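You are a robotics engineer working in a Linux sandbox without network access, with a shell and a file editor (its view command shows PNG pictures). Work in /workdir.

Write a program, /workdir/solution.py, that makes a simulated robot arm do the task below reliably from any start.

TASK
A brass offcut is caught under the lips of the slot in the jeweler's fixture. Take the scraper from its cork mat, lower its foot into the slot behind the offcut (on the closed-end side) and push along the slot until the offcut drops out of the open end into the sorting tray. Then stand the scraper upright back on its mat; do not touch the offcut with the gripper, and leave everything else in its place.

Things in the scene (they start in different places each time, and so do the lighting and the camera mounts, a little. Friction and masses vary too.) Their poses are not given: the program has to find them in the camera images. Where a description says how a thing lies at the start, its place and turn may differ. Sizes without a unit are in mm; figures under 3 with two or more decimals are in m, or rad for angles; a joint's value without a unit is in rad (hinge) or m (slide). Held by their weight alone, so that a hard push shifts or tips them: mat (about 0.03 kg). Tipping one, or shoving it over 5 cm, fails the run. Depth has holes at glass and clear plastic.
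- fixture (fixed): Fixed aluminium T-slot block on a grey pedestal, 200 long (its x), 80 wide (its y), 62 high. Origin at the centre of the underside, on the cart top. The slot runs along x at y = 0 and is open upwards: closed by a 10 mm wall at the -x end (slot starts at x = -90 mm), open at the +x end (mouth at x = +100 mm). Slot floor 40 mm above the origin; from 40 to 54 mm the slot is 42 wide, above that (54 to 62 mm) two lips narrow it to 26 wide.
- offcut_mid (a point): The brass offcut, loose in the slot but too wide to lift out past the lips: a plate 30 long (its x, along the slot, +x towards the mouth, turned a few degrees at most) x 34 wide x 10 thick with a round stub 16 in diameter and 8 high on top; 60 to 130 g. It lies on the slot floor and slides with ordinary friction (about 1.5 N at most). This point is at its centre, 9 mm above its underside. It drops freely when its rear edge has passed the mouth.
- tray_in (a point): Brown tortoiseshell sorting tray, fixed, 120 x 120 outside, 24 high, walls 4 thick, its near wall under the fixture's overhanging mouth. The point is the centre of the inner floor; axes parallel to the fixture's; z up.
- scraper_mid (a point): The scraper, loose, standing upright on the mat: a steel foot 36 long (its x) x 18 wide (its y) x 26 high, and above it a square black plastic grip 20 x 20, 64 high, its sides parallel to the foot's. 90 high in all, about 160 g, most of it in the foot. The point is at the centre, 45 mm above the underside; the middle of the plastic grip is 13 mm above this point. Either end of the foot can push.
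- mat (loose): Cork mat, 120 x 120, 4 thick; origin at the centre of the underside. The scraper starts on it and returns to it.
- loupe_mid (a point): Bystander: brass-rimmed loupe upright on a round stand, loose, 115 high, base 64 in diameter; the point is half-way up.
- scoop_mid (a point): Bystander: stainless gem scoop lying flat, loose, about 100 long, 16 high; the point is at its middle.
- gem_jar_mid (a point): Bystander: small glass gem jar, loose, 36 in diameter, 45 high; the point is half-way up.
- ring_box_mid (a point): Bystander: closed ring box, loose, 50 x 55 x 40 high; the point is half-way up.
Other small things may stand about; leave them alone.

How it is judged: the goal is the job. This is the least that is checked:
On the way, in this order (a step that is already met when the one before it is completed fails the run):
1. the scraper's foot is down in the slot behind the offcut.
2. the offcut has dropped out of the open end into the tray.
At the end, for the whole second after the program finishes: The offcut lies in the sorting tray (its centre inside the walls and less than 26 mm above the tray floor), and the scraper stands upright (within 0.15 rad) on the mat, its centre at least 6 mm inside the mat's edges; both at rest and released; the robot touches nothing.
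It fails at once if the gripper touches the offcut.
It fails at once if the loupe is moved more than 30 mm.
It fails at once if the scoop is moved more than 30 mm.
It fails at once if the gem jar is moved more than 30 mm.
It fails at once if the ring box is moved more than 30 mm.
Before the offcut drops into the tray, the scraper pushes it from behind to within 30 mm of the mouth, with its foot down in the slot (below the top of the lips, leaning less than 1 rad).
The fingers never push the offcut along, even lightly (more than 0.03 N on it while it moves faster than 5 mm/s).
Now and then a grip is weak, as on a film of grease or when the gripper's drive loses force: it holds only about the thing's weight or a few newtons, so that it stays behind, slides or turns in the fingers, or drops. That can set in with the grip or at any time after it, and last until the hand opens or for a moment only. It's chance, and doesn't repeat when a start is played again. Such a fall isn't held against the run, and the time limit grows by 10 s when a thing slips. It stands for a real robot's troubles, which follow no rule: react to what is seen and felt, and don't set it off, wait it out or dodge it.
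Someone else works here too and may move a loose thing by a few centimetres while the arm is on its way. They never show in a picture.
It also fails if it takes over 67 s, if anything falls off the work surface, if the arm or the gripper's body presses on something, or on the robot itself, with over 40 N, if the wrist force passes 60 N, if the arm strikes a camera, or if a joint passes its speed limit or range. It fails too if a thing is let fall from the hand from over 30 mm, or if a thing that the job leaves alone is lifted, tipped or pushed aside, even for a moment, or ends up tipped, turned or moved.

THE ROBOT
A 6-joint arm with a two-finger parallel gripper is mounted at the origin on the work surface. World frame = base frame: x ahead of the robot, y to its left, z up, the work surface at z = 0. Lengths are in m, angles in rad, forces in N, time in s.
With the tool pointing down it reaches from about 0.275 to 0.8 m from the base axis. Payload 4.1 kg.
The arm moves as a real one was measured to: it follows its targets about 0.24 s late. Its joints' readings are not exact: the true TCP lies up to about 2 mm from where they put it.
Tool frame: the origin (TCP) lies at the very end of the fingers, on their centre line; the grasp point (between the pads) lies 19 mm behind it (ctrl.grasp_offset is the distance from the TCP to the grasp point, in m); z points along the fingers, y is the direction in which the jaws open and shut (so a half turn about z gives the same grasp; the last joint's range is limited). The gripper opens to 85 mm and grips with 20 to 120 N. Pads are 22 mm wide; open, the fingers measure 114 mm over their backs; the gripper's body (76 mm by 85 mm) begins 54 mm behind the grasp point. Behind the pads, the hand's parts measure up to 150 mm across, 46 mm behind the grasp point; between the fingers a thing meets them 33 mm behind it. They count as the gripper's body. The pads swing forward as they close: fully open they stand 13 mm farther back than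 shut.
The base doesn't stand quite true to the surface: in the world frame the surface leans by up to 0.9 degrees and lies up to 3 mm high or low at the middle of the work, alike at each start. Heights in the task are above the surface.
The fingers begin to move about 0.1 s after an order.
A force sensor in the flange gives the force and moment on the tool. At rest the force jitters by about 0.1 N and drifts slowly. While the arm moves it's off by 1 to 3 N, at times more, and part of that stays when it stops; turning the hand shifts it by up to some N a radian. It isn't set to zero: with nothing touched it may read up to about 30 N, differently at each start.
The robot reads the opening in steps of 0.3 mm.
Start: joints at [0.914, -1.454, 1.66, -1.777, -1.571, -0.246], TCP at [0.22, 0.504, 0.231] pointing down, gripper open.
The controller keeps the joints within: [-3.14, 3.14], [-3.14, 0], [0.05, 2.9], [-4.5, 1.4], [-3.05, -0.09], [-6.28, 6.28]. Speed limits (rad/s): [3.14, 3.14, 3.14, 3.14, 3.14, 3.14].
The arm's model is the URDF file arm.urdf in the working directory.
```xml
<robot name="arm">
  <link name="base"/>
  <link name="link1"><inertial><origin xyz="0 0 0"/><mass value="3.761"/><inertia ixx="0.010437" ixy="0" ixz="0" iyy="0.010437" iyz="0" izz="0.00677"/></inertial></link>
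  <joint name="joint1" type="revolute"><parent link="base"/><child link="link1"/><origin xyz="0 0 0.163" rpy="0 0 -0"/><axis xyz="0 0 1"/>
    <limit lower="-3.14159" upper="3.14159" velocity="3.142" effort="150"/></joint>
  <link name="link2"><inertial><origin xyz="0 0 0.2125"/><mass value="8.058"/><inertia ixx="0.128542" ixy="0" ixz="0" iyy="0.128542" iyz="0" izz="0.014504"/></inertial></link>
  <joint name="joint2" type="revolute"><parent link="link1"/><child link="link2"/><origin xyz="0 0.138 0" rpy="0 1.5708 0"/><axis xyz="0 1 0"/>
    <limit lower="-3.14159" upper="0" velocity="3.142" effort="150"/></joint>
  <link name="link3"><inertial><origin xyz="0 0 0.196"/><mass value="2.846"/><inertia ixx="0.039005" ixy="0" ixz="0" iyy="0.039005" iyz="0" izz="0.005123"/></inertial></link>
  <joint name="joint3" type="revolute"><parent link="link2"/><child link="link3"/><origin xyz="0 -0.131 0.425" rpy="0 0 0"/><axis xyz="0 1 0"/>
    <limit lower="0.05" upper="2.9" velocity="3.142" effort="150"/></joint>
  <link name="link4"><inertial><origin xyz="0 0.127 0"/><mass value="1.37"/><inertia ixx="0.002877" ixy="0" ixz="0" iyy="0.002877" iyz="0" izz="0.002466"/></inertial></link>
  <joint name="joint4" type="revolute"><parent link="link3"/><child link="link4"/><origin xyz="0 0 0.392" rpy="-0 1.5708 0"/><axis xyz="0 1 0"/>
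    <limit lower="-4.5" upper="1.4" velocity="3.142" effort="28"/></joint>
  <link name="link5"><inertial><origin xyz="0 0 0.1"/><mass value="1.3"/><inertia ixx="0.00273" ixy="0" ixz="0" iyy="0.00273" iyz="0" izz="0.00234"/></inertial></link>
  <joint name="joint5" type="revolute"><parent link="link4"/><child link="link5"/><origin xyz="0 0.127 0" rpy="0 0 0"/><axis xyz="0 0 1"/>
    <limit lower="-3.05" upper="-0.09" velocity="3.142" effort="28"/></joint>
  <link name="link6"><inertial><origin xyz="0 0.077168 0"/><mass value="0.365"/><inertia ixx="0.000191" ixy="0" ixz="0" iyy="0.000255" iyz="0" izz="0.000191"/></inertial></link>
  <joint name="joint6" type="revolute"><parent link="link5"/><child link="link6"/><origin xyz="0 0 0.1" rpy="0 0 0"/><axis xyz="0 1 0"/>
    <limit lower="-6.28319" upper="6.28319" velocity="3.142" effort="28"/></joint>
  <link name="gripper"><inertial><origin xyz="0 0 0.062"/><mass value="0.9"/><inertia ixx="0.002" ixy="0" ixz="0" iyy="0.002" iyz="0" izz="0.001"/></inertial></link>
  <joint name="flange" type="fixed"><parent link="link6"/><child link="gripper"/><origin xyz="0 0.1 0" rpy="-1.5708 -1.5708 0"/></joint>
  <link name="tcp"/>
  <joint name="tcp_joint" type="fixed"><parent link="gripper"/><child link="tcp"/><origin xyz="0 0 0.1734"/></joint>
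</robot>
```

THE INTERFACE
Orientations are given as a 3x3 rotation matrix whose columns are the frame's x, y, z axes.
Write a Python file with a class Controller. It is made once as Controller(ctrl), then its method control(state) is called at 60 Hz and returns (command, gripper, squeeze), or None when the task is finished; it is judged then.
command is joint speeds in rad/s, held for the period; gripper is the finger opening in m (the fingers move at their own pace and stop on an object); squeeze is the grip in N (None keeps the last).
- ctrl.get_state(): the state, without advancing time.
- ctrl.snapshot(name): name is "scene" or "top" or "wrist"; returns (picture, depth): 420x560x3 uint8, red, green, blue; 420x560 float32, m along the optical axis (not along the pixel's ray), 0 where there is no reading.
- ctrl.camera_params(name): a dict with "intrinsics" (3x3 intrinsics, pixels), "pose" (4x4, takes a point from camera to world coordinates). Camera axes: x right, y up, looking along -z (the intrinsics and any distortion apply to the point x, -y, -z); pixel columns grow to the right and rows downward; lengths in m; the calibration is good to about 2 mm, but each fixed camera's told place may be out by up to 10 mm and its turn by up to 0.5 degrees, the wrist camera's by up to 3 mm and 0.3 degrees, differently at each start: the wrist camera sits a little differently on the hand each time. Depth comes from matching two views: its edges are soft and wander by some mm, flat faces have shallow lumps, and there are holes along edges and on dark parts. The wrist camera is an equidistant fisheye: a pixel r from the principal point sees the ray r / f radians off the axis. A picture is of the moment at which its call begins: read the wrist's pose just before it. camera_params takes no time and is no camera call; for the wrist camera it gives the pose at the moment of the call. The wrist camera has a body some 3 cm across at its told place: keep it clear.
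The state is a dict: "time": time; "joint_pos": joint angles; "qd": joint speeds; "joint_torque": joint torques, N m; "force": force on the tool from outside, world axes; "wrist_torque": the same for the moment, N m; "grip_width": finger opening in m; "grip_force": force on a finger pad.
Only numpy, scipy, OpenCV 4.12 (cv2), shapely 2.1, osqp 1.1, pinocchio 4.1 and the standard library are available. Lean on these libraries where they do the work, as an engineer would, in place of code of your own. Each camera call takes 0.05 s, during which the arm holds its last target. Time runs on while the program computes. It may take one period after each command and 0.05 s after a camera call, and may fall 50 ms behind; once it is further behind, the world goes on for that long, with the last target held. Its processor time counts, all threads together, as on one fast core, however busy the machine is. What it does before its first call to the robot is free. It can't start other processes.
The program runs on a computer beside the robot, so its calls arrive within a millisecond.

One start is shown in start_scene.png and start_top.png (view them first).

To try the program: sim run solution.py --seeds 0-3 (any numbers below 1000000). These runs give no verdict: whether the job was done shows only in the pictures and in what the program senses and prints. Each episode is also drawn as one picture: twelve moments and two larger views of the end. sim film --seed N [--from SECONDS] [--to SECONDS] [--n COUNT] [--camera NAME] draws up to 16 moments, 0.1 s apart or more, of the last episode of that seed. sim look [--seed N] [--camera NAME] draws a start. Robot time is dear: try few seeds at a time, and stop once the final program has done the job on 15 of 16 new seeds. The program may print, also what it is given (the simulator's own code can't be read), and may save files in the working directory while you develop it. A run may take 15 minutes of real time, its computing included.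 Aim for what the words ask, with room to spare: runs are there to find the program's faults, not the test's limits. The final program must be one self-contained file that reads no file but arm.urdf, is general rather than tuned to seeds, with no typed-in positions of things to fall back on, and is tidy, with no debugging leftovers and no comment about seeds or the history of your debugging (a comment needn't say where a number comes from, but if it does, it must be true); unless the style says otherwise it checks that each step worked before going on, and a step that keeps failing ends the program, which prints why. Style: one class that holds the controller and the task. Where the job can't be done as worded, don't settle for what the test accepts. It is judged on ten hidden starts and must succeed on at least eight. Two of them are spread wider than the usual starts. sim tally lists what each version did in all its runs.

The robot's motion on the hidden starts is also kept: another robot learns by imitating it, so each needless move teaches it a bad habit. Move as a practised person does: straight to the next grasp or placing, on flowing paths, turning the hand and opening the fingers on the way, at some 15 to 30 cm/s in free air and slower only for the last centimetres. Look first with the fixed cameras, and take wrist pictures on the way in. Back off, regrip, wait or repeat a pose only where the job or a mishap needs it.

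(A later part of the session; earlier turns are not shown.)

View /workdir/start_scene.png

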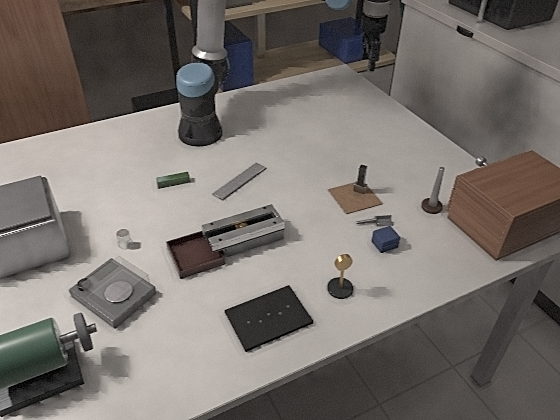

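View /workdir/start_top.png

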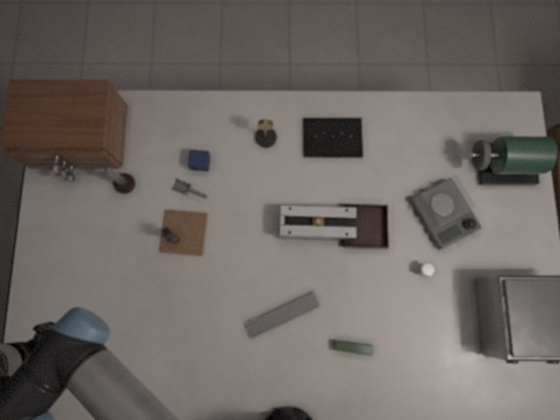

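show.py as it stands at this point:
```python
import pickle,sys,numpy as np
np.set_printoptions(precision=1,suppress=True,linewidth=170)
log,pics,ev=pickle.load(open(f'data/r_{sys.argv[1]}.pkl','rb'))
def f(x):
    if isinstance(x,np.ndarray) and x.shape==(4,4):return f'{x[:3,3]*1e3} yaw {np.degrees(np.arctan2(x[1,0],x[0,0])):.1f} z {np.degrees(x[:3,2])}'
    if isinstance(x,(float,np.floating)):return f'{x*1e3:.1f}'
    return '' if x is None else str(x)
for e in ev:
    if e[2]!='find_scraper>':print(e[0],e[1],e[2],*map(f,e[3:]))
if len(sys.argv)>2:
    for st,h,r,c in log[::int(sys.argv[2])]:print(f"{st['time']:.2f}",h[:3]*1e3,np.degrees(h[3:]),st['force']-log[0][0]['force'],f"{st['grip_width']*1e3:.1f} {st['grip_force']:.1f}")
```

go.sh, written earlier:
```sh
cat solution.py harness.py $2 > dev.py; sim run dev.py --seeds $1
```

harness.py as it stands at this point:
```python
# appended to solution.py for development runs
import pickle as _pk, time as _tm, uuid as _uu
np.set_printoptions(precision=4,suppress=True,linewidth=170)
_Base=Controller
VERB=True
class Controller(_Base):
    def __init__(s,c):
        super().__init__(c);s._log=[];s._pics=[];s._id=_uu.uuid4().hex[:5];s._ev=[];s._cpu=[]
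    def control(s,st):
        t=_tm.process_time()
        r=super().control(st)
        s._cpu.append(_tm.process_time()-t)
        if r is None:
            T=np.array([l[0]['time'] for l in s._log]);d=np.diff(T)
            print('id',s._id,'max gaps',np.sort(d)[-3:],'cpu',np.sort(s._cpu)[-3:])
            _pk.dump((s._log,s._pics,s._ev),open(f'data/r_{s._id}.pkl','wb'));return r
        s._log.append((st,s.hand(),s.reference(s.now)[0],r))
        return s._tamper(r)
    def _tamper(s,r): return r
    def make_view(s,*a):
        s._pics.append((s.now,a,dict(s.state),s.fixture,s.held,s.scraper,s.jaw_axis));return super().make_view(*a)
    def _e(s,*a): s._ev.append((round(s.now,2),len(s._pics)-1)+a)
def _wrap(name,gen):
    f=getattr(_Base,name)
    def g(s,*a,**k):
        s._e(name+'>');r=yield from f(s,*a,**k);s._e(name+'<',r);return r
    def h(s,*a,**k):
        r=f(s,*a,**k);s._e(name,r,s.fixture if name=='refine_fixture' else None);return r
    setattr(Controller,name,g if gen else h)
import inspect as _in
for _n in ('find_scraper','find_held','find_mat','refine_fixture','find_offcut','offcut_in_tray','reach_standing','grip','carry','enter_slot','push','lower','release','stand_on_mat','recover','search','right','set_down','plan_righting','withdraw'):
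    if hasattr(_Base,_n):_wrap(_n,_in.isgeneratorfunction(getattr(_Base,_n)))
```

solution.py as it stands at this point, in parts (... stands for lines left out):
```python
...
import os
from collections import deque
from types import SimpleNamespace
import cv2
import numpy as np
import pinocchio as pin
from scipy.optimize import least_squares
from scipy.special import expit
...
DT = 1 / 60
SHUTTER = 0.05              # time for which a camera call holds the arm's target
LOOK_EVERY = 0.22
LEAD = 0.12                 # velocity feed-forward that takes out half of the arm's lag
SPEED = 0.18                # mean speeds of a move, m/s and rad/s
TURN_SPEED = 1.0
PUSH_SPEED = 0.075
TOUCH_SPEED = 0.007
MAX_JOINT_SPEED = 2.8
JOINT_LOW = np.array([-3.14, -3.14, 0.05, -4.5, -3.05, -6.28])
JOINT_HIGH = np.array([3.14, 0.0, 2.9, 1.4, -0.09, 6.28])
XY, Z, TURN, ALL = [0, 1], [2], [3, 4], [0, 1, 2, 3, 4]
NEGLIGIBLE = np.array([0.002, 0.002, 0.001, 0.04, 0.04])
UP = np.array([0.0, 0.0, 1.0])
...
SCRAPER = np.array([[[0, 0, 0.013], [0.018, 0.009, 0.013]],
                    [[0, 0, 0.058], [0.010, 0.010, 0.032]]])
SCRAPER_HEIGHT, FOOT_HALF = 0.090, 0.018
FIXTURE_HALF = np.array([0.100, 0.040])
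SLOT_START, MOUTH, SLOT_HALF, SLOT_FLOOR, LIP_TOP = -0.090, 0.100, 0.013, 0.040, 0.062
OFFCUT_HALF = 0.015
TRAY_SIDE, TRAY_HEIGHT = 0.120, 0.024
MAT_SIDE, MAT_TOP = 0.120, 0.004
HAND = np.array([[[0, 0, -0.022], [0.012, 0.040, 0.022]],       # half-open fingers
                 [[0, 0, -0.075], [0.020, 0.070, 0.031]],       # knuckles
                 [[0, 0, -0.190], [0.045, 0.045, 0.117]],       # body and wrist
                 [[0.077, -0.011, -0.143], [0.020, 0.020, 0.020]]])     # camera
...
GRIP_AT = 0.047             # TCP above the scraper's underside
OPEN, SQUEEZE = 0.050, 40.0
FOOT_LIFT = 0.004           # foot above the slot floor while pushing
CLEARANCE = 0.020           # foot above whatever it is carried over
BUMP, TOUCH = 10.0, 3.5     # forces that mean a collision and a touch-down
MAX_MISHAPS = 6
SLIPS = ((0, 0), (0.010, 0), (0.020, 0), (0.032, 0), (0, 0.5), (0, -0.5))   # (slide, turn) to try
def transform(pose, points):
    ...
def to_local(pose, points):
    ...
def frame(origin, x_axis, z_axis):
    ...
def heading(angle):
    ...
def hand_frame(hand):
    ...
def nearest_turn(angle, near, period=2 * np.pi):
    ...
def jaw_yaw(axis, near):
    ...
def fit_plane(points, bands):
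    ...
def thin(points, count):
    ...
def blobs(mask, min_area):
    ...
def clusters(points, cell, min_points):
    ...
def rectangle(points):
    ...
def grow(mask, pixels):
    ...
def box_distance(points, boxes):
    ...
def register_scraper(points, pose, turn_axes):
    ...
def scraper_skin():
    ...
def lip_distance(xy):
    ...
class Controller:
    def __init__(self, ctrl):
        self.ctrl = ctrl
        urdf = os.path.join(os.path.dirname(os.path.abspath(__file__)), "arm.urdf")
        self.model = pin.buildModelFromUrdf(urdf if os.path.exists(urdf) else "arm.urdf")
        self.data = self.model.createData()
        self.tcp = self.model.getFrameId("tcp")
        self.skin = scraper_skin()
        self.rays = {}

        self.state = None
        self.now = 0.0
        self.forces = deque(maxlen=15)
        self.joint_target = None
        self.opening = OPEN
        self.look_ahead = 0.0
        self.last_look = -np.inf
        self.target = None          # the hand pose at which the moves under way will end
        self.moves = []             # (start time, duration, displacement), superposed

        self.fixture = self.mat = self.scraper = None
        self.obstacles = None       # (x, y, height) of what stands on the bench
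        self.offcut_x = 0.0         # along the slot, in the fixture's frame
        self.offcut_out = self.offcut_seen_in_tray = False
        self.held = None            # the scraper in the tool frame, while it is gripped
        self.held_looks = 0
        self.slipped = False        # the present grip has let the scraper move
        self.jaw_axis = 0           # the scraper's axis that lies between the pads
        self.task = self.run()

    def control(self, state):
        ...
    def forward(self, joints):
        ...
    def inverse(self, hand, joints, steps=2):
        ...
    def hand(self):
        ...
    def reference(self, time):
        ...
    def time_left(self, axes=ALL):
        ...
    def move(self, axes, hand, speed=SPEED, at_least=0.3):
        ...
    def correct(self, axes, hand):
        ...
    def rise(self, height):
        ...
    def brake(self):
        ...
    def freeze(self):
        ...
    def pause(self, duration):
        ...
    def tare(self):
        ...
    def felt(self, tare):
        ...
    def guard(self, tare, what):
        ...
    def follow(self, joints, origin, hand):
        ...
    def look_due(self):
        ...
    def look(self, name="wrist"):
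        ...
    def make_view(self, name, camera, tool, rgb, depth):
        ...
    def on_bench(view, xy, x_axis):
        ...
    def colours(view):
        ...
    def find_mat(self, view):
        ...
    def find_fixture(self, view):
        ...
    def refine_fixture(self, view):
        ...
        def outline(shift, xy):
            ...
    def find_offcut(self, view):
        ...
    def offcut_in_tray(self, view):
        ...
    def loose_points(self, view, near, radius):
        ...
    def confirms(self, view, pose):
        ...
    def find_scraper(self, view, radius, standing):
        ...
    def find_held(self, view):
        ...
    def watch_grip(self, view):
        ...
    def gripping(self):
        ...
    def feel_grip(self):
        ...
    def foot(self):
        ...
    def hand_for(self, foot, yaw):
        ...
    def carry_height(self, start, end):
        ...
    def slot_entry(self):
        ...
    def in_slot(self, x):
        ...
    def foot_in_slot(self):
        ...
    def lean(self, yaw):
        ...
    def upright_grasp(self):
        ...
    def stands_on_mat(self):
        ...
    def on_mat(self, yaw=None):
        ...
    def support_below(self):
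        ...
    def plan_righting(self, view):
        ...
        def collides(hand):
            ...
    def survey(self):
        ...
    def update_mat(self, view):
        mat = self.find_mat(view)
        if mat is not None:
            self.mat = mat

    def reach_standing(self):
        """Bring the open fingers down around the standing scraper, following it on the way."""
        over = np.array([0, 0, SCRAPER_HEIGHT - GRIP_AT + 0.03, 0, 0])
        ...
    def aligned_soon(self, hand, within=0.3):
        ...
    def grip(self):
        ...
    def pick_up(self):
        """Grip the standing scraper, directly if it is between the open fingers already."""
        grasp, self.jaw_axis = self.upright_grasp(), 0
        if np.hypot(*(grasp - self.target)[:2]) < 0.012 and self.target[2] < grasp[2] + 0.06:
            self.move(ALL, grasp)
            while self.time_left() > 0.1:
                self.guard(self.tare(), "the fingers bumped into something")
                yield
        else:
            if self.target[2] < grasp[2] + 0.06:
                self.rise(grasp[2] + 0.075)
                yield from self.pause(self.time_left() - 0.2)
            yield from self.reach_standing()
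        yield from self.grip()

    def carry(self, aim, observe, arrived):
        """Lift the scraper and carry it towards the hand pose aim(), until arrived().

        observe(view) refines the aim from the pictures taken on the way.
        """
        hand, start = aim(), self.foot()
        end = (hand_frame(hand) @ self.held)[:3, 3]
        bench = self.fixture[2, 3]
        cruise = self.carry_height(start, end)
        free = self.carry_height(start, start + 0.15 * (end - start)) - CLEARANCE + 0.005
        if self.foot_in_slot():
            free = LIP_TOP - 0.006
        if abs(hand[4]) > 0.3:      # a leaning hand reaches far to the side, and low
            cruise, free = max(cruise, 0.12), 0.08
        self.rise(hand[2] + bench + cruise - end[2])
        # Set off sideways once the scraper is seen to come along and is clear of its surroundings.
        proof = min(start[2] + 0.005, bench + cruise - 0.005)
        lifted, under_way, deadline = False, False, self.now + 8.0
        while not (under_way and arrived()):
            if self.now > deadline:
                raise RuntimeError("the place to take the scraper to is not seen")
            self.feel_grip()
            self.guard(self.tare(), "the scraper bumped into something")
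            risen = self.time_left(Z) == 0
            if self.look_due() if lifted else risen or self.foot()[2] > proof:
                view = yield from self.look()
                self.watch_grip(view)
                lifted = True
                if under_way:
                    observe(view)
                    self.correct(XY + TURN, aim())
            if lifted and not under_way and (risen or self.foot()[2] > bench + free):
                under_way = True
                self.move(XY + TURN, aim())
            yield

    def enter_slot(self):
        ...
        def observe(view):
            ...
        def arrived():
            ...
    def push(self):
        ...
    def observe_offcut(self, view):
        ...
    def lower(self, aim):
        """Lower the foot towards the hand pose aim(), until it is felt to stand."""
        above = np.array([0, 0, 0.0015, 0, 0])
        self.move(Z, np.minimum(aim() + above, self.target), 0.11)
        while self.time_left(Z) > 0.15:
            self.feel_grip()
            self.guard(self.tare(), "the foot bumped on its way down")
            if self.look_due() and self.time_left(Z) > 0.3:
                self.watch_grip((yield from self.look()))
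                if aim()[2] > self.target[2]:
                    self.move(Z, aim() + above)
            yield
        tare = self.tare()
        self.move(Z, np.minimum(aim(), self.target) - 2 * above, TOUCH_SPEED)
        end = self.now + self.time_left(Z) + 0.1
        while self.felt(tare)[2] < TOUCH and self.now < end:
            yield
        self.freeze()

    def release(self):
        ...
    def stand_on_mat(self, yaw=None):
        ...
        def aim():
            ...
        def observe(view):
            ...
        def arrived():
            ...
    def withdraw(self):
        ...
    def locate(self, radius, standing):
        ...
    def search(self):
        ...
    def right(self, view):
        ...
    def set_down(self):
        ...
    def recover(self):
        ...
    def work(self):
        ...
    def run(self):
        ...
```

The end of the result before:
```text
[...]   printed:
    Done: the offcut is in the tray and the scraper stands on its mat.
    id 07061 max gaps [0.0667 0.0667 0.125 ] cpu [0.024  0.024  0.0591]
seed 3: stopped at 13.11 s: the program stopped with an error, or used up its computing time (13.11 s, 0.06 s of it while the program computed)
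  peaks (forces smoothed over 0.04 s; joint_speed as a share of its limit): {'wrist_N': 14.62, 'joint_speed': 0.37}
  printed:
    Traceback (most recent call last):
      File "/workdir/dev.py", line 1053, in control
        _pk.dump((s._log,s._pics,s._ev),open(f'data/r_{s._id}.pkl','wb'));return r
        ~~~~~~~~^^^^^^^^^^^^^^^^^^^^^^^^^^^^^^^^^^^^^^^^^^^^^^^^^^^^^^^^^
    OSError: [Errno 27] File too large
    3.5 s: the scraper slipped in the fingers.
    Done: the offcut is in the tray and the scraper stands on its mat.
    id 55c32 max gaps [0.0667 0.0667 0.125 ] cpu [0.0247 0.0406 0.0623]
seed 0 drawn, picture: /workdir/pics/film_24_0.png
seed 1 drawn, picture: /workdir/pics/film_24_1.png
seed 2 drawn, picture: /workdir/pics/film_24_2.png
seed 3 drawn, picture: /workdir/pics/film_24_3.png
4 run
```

```bash
cd /workdir; ls -la data/r_*; df -h . | tail -1
python3 - <<'E'
s=open('harness.py').read()
s=s.replace("_pk.dump((s._log,s._pics,s._ev),open(f'data/r_{s._id}.pkl','wb'));return r","""_pk.dump((s._log,None,s._ev),open(f'data/r_{s._id}.pkl','wb'))
            for i in range(0,len(s._pics),20):_pk.dump(s._pics[i:i+20],open(f'data/p_{s._id}_{i//20:02d}.pkl','wb'))
            return r""").replace("'max gaps',np.sort(d)[-3:],'cpu',np.sort(s._cpu)[-3:]","'gap',d[1:].max().round(3),'cpu',max(s._cpu[2:-1]).__round__(3)")
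s=s.replace("dict(s.state),s.fixture,s.held,s.scraper,s.jaw_axis));","dict(s.state),s.fixture,s.held,s.scraper,s.jaw_axis));")
open('harness.py','w').write(s)
E
python3 show.py 07061 3 | grep -v "held\|find_scraper" | awk '$1>6.5'; sim film --seed 1 --from 2.2 --to 5.2 --n 12 --camera wrist
```

View /workdir/pics/film_24_1.png

```text
-rw-r--r-- 1 agent agent 56326697 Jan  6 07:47 data/r_07061.pkl
-rw-r--r-- 1 agent agent 67108864 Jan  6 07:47 data/r_09ea7.pkl
-rw-r--r-- 1 agent agent 36477792 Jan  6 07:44 data/r_1f8ae.pkl
-rw-r--r-- 1 agent agent 39781746 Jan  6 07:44 data/r_246d3.pkl
-rw-r--r-- 1 agent agent 67108864 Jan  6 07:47 data/r_55c32.pkl
-rw-r--r-- 1 agent agent 33164586 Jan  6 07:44 data/r_67192.pkl
-rw-r--r-- 1 agent agent 56332868 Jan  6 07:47 data/r_69421.pkl
-rw-r--r-- 1 agent agent 38129589 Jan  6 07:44 data/r_791ce.pkl
/dev/vda        252G  2.8G   79G   4% /
6.56 25 find_offcut 104.7 
6.81 26 find_offcut  
6.81 26 offcut_in_tray True 
6.83 26 push< 
6.83 26 stand_on_mat>
6.83 26 carry>
7.39 28 find_mat [468.3 239.8   0.3] yaw 93.0 z [ 0.4  0.3 57.3] 
7.64 29 find_mat [468.7 238.4   0.3] yaw 94.0 z [ 0.4  0.4 57.3] 
7.89 30 find_mat [468.4 240.1   0.6] yaw 93.7 z [ 0.3  0.3 57.3] 
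8.07 30 carry< 
8.07 30 lower>
8.97 32 lower< 
8.97 32 release>
9.19 32 release< 
9.19 32 stand_on_mat< 
9.19 32 withdraw>
9.97 33 refine_fixture True [587.1  57.5   1.7] yaw -104.3 z [ 0.4  0.2 57.3]
9.97 33 find_mat [468.7 239.1   1.6] yaw 93.0 z [ 0.4  0.2 57.3] 
9.97 33 find_offcut  
9.97 33 offcut_in_tray False 
10.01 33 withdraw< 
6.51 [571.9 -13.3  92.3] [-14.   0.] [-3.2 -2.1 -1.4] 19.5 42.7
6.61 [570.3 -19.3  92.3] [-14.   0.] [-3.  -1.6 -2.5] 19.5 42.8
6.66 [569.7 -21.4  92.4] [-14.   0.] [-2.9 -1.8 -1.8] 19.5 42.8
6.71 [569.3 -22.9  92.4] [-14.   0.] [-1.9 -1.8 -2.4] 19.5 42.8
6.76 [569.  -24.   92.4] [-14.   0.] [-1.7 -1.5 -2.3] 19.5 42.8
6.86 [568.8 -24.9  92.4] [-14.   0.] [-2.1 -1.2 -1.5] 19.5 42.8
6.91 [568.7 -25.   92.4] [-14.   0.] [-2.1 -1.1 -1.9] 19.5 42.8
6.96 [568.6 -25.1  92.7] [-14.   0.] [-2.  -0.8 -2.2] 19.5 42.8
7.01 [568.5 -25.1  94.1] [-14.    0.1] [-2.1 -1.6 -2.2] 19.5 42.8
7.06 [568.5 -25.1  97.1] [-14.    0.1] [-2.4 -1.4 -2.9] 19.5 42.8
7.16 [568.7 -25.2 107.9] [-14.    0.1] [-2.6 -1.5 -1.9] 19.5 42.8
7.21 [568.9 -25.3 114.7] [-14.   0.] [-2.8 -1.3 -1.4] 19.5 42.8
7.26 [569.  -25.3 121.2] [-14.   0.] [-2.9 -1.7 -1.3] 19.5 42.8
7.31 [569.  -25.  126.8] [-14.  -0.] [-2.3 -1.8 -0.7] 19.5 42.8
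7.41 [568.2 -22.9 133.3] [-14.  -0.] [-2.4 -1.9 -0.7] 19.5 42.8
7.46 [567.1 -20.4 134.5] [-14.  -0.] [-2.4 -2.1 -1.7] 19.5 42.8
7.51 [565.6 -16.8 134.9] [-14.   0.] [-2.1 -2.7 -2.4] 19.5 42.8
7.56 [563.8 -11.7 135.2] [-14.   0.] [-2.4 -2.8 -1.1] 19.5 42.8
7.66 [558.3   3.4 135.5] [-14.   0.] [-1.2 -2.8 -2.2] 19.5 42.8
7.71 [554.8  13.1 135.5] [-14.   0.] [-2.2 -2.9 -2.5] 19.5 42.8
7.76 [550.9  23.9 135.6] [-14.   0.] [-3.8 -2.6 -1.9] 19.5 42.8
7.81 [546.5  36.2 135.6] [-14.   0.] [-3.4 -2.9 -1.7] 19.5 42.8
7.91 [536.3  64.4 135.6] [-14.   0.] [-3.1 -2.7 -1.7] 19.5 42.8
7.96 [530.8  79.5 135.7] [-14.   0.] [-3.  -2.2 -1. ] 19.5 42.8
8.01 [525.3  94.6 135.7] [-14.   0.] [-2.1 -1.8 -0.7] 19.5 42.8
8.06 [519.5 110.2 135.7] [-14.   0.] [-2.9 -1.1 -0.4] 19.5 42.8
8.16 [507.9 141.3 135.6] [-14.   0.] [-2.5 -1.5 -1.3] 19.5 42.8
8.21 [502.2 156.1 135.3] [-14.   0.] [-3.2 -1.4 -1.6] 19.5 42.8
8.26 [497.1 169.9 134.3] [-14.  -0.] [-2.7 -1.  -1.7] 19.5 42.8
8.31 [492.1 182.8 131.8] [-14.  -0.] [-2.8 -0.5 -1.7] 19.5 42.8
8.41 [483.6 205.3 121. ] [-13.9  -0. ] [-1.7 -0.8 -0.5] 19.5 42.8
8.46 [480.  214.5 113.1] [-13.9  -0. ] [-1.5 -1.4 -1.3] 19.5 42.8
8.51 [477.1 222.1 104.4] [-13.9  -0. ] [-3.1 -0.8 -1.5] 19.5 42.8
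8.56 [474.7 228.2  94.7] [-13.9  -0. ] [-2.9 -0.7 -2.2] 19.5 42.8
8.61 [472.7 232.8  85. ] [-13.9   0. ] [-2.5 -1.2 -2.3] 19.5 42.8
8.66 [471.3 236.   75.9] [-13.9   0. ] [-2.3 -0.4 -2.7] 19.5 42.8
8.71 [470.2 238.   68.1] [-13.9   0.1] [-2.6 -1.2 -3.7] 19.5 42.8
8.76 [469.5 239.1  61.9] [-13.9   0.1] [-2.5 -1.3 -3.4] 19.5 42.8
8.81 [469.1 239.7  57.5] [-14.    0.1] [-1.9 -2.5 -2. ] 19.5 42.8
8.86 [468.9 239.9  55. ] [-14.    0.1] [-2.6 -1.3 -1.7] 19.5 42.8
8.91 [468.8 240.   53.5] [-14.    0.1] [-2.3 -1.3 -1.9] 19.5 42.8
8.96 [468.7 240.1  52.7] [-14.   0.] [-3.4 -1.   3.4] 19.5 43.7
9.01 [469.  240.2  52.4] [-14.  -0.] [-9.6 -3.4 19.7] 19.5 45.6
9.06 [469.1 240.2  52.4] [-14.   -0.1] [-9.7 -3.2 20.9] 19.5 45.9
9.11 [469.1 240.3  52.2] [-14.   -0.1] [-2.6 -1.  -0.3] 23.1 0.0
9.16 [468.8 240.2  51.9] [-14.  -0.] [-2.2 -1.9 -0.4] 30.5 0.0
9.21 [468.8 240.1  52. ] [-14.   0.] [-2.5 -1.9 -0. ] 37.8 0.0
9.26 [468.8 240.1  52.1] [-14.   0.] [-2.3 -1.5 -0.2] 45.1 0.0
9.31 [468.8 240.1  52.4] [-14.   0.] [-2.3 -1.6 -0.4] 49.9 0.0
9.36 [468.7 240.1  53.3] [-14.   0.] [-2.2 -1.5 -0.2] 49.9 0.0
9.41 [468.7 240.1  55.4] [-14.    0.1] [-2.9 -1.4 -0.8] 49.9 0.0
9.46 [468.7 240.1  59.3] [-14.    0.1] [-2.2 -1.5 -0.2] 49.9 0.0
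9.51 [468.8 240.1  65. ] [-14.    0.1] [-2.9 -2.4 -1.4] 49.9 0.0
9.56 [468.9 240.1  72.3] [-14.    0.1] [-2.5 -1.9 -0.5] 49.9 0.0
9.61 [469.2 240.2  80.8] [-14.    0.1] [-2.2 -1.7 -0.4] 49.9 0.0
9.66 [469.4 240.2  89.9] [-14.   0.] [-1.6 -2.1 -0. ] 49.9 0.0
9.71 [469.5 240.3  98.9] [-14.   0.] [-1.6 -2.2  0.3] 49.9 0.0
9.76 [469.6 240.3 107.2] [-14.   0.] [-3.2 -1.7  0.2] 49.9 0.0
9.81 [469.6 240.3 114.1] [-14.  -0.] [-2.8 -1.5 -0. ] 49.9 0.0
9.86 [469.5 240.3 119.2] [-14.  -0.] [-2.  -1.5  0.1] 49.9 0.0
9.91 [469.4 240.3 122.5] [-14.  -0.] [-2.5 -2.4 -0.2] 49.9 0.0
picture: /workdir/pics/part_0_1.png
```

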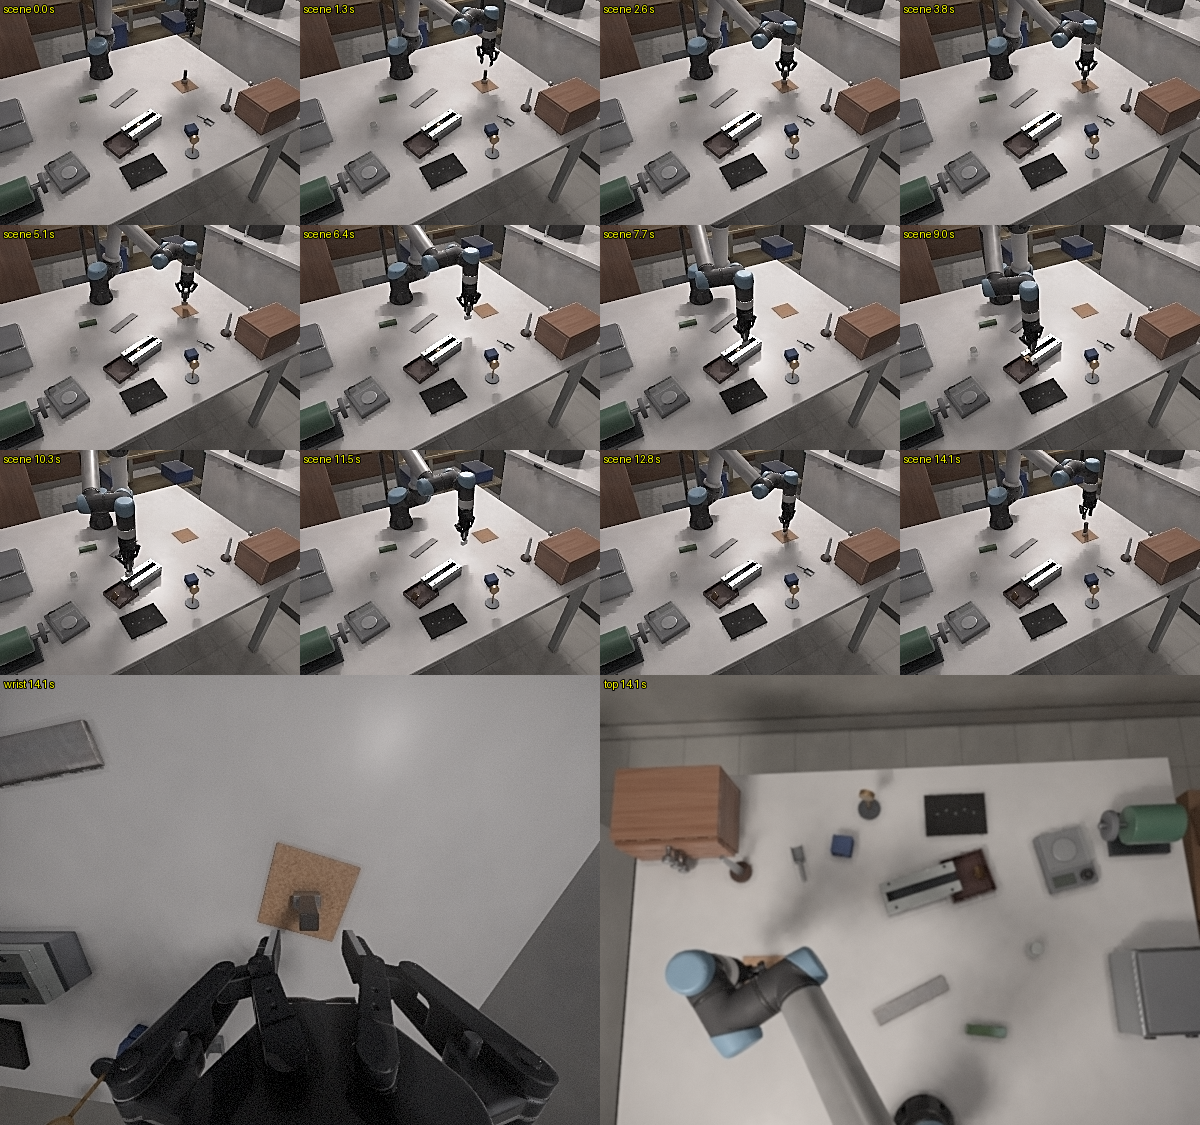

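View /workdir/pics/part_0_1.png

```bash
cd /workdir; rm data/r_*; python3 - <<'E'
s=open('solution.py').read()
def sub(a,b):
    global s
    assert s.count(a)==1,a
    s=s.replace(a,b)
sub("""            if lifted and not under_way and (risen or self.foot()[2] > bench + free):""",
"""            soon = (hand_frame(self.reference(self.now + 0.1)[0]) @ self.held)[2, 3]
            if lifted and not under_way and (risen or soon > bench + free):""")
sub("free = LIP_TOP - 0.006","free = LIP_TOP")
sub("""        if mat is not None:
            self.mat = mat

""","""        if mat is not None:
            self.mat = mat
        if self.mat_contact is not None:
            self.mat[2, 3] += to_local(self.mat, self.mat_contact)[2] - MAT_TOP

""")
sub("        self.obstacles = None ","        self.mat_contact = None     # a point of the mat's top: where the gripped foot stood\n        self.obstacles = None ")
sub("""            yield from self.reach_standing()
        yield from self.grip()
""","""            yield from self.reach_standing()
        yield from self.grip()
        if self.stands_on_mat():
            self.mat_contact = (hand_frame(self.target) @ self.held)[:3, 3]
""")
sub("""        self.move(Z, np.minimum(aim() + above, self.target), 0.11)
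        while self.time_left(Z) > 0.15:""","""        self.move(Z, np.minimum(aim() + above, self.target), 0.1)
        while self.time_left(Z) > 0.1:""")
open('solution.py','w').write(s)
E
bash go.sh 1-6
```

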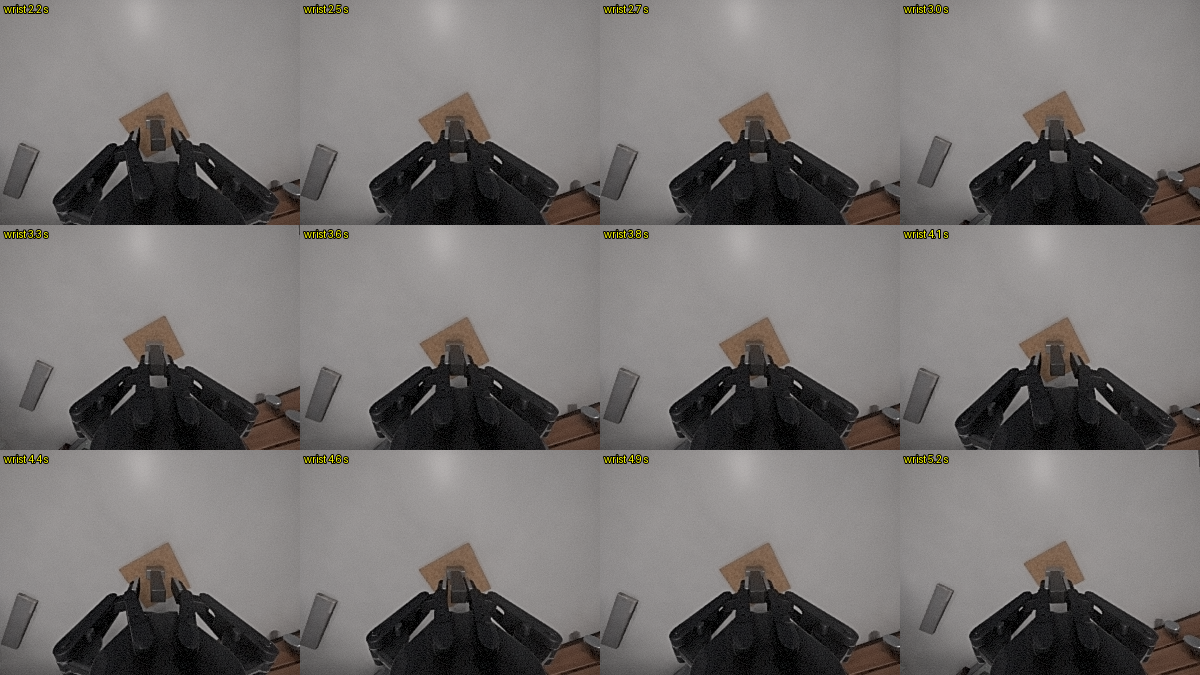

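```text
seed 1: ran (13.37 s, 0.06 s of it while the program computed)
  peaks (forces smoothed over 0.04 s; joint_speed as a share of its limit): {'wrist_N': 17.96, 'joint_speed': 0.64}
  printed:
    Done: the offcut is in the tray and the scraper stands on its mat.
    id 89ec6 gap 0.067 cpu 0.048
seed 2: ran (14.12 s, 0.07 s of it while the program computed)
  peaks (forces smoothed over 0.04 s; joint_speed as a share of its limit): {'wrist_N': 19.59, 'joint_speed': 0.22}
  printed:
    3.6 s: the scraper slipped in the fingers.
    Done: the offcut is in the tray and the scraper stands on its mat.
    id f58f0 gap 0.067 cpu 0.03
seed 3: ran (12.47 s)
  peaks (forces smoothed over 0.04 s; joint_speed as a share of its limit): {'wrist_N': 13.76, 'joint_speed': 0.37}
  printed:
    Done: the offcut is in the tray and the scraper stands on its mat.
    id 60e1e gap 0.067 cpu 0.047
seed 4: ran (11.82 s, 0.14 s of it while the program computed)
  peaks (forces smoothed over 0.04 s; joint_speed as a share of its limit): {'wrist_N': 14.15, 'joint_speed': 0.62}
  printed:
    Done: the offcut is in the tray and the scraper stands on its mat.
    id e2e07 gap 0.125 cpu 0.04
seed 5: ran (12.72 s)
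  peaks (forces smoothed over 0.04 s; joint_speed as a share of its limit): {'wrist_N': 14.68, 'joint_speed': 0.39}
  printed:
    Done: the offcut is in the tray and the scraper stands on its mat.
    id 0a69f gap 0.067 cpu 0.028
seed 6: ran (19.52 s, 0.06 s of it while the program computed)
  peaks (forces smoothed over 0.04 s; joint_speed as a share of its limit): {'wrist_N': 15.43, 'joint_speed': 0.21}
  printed:
    3.0 s: the scraper slipped in the fingers.
    7.0 s: the scraper slipped in the fingers.
    Done: the offcut is in the tray and the scraper stands on its mat.
    id ed963 gap 0.067 cpu 0.03
seed 1 drawn, picture: /workdir/pics/film_30_1.png
seed 2 drawn, picture: /workdir/pics/film_30_2.png
seed 3 drawn, picture: /workdir/pics/film_30_3.png
seed 4 drawn, picture: /workdir/pics/film_30_4.png
seed 5 drawn, picture: /workdir/pics/film_30_5.png
seed 6 drawn, picture: /workdir/pics/film_30_6.png
6 run
```

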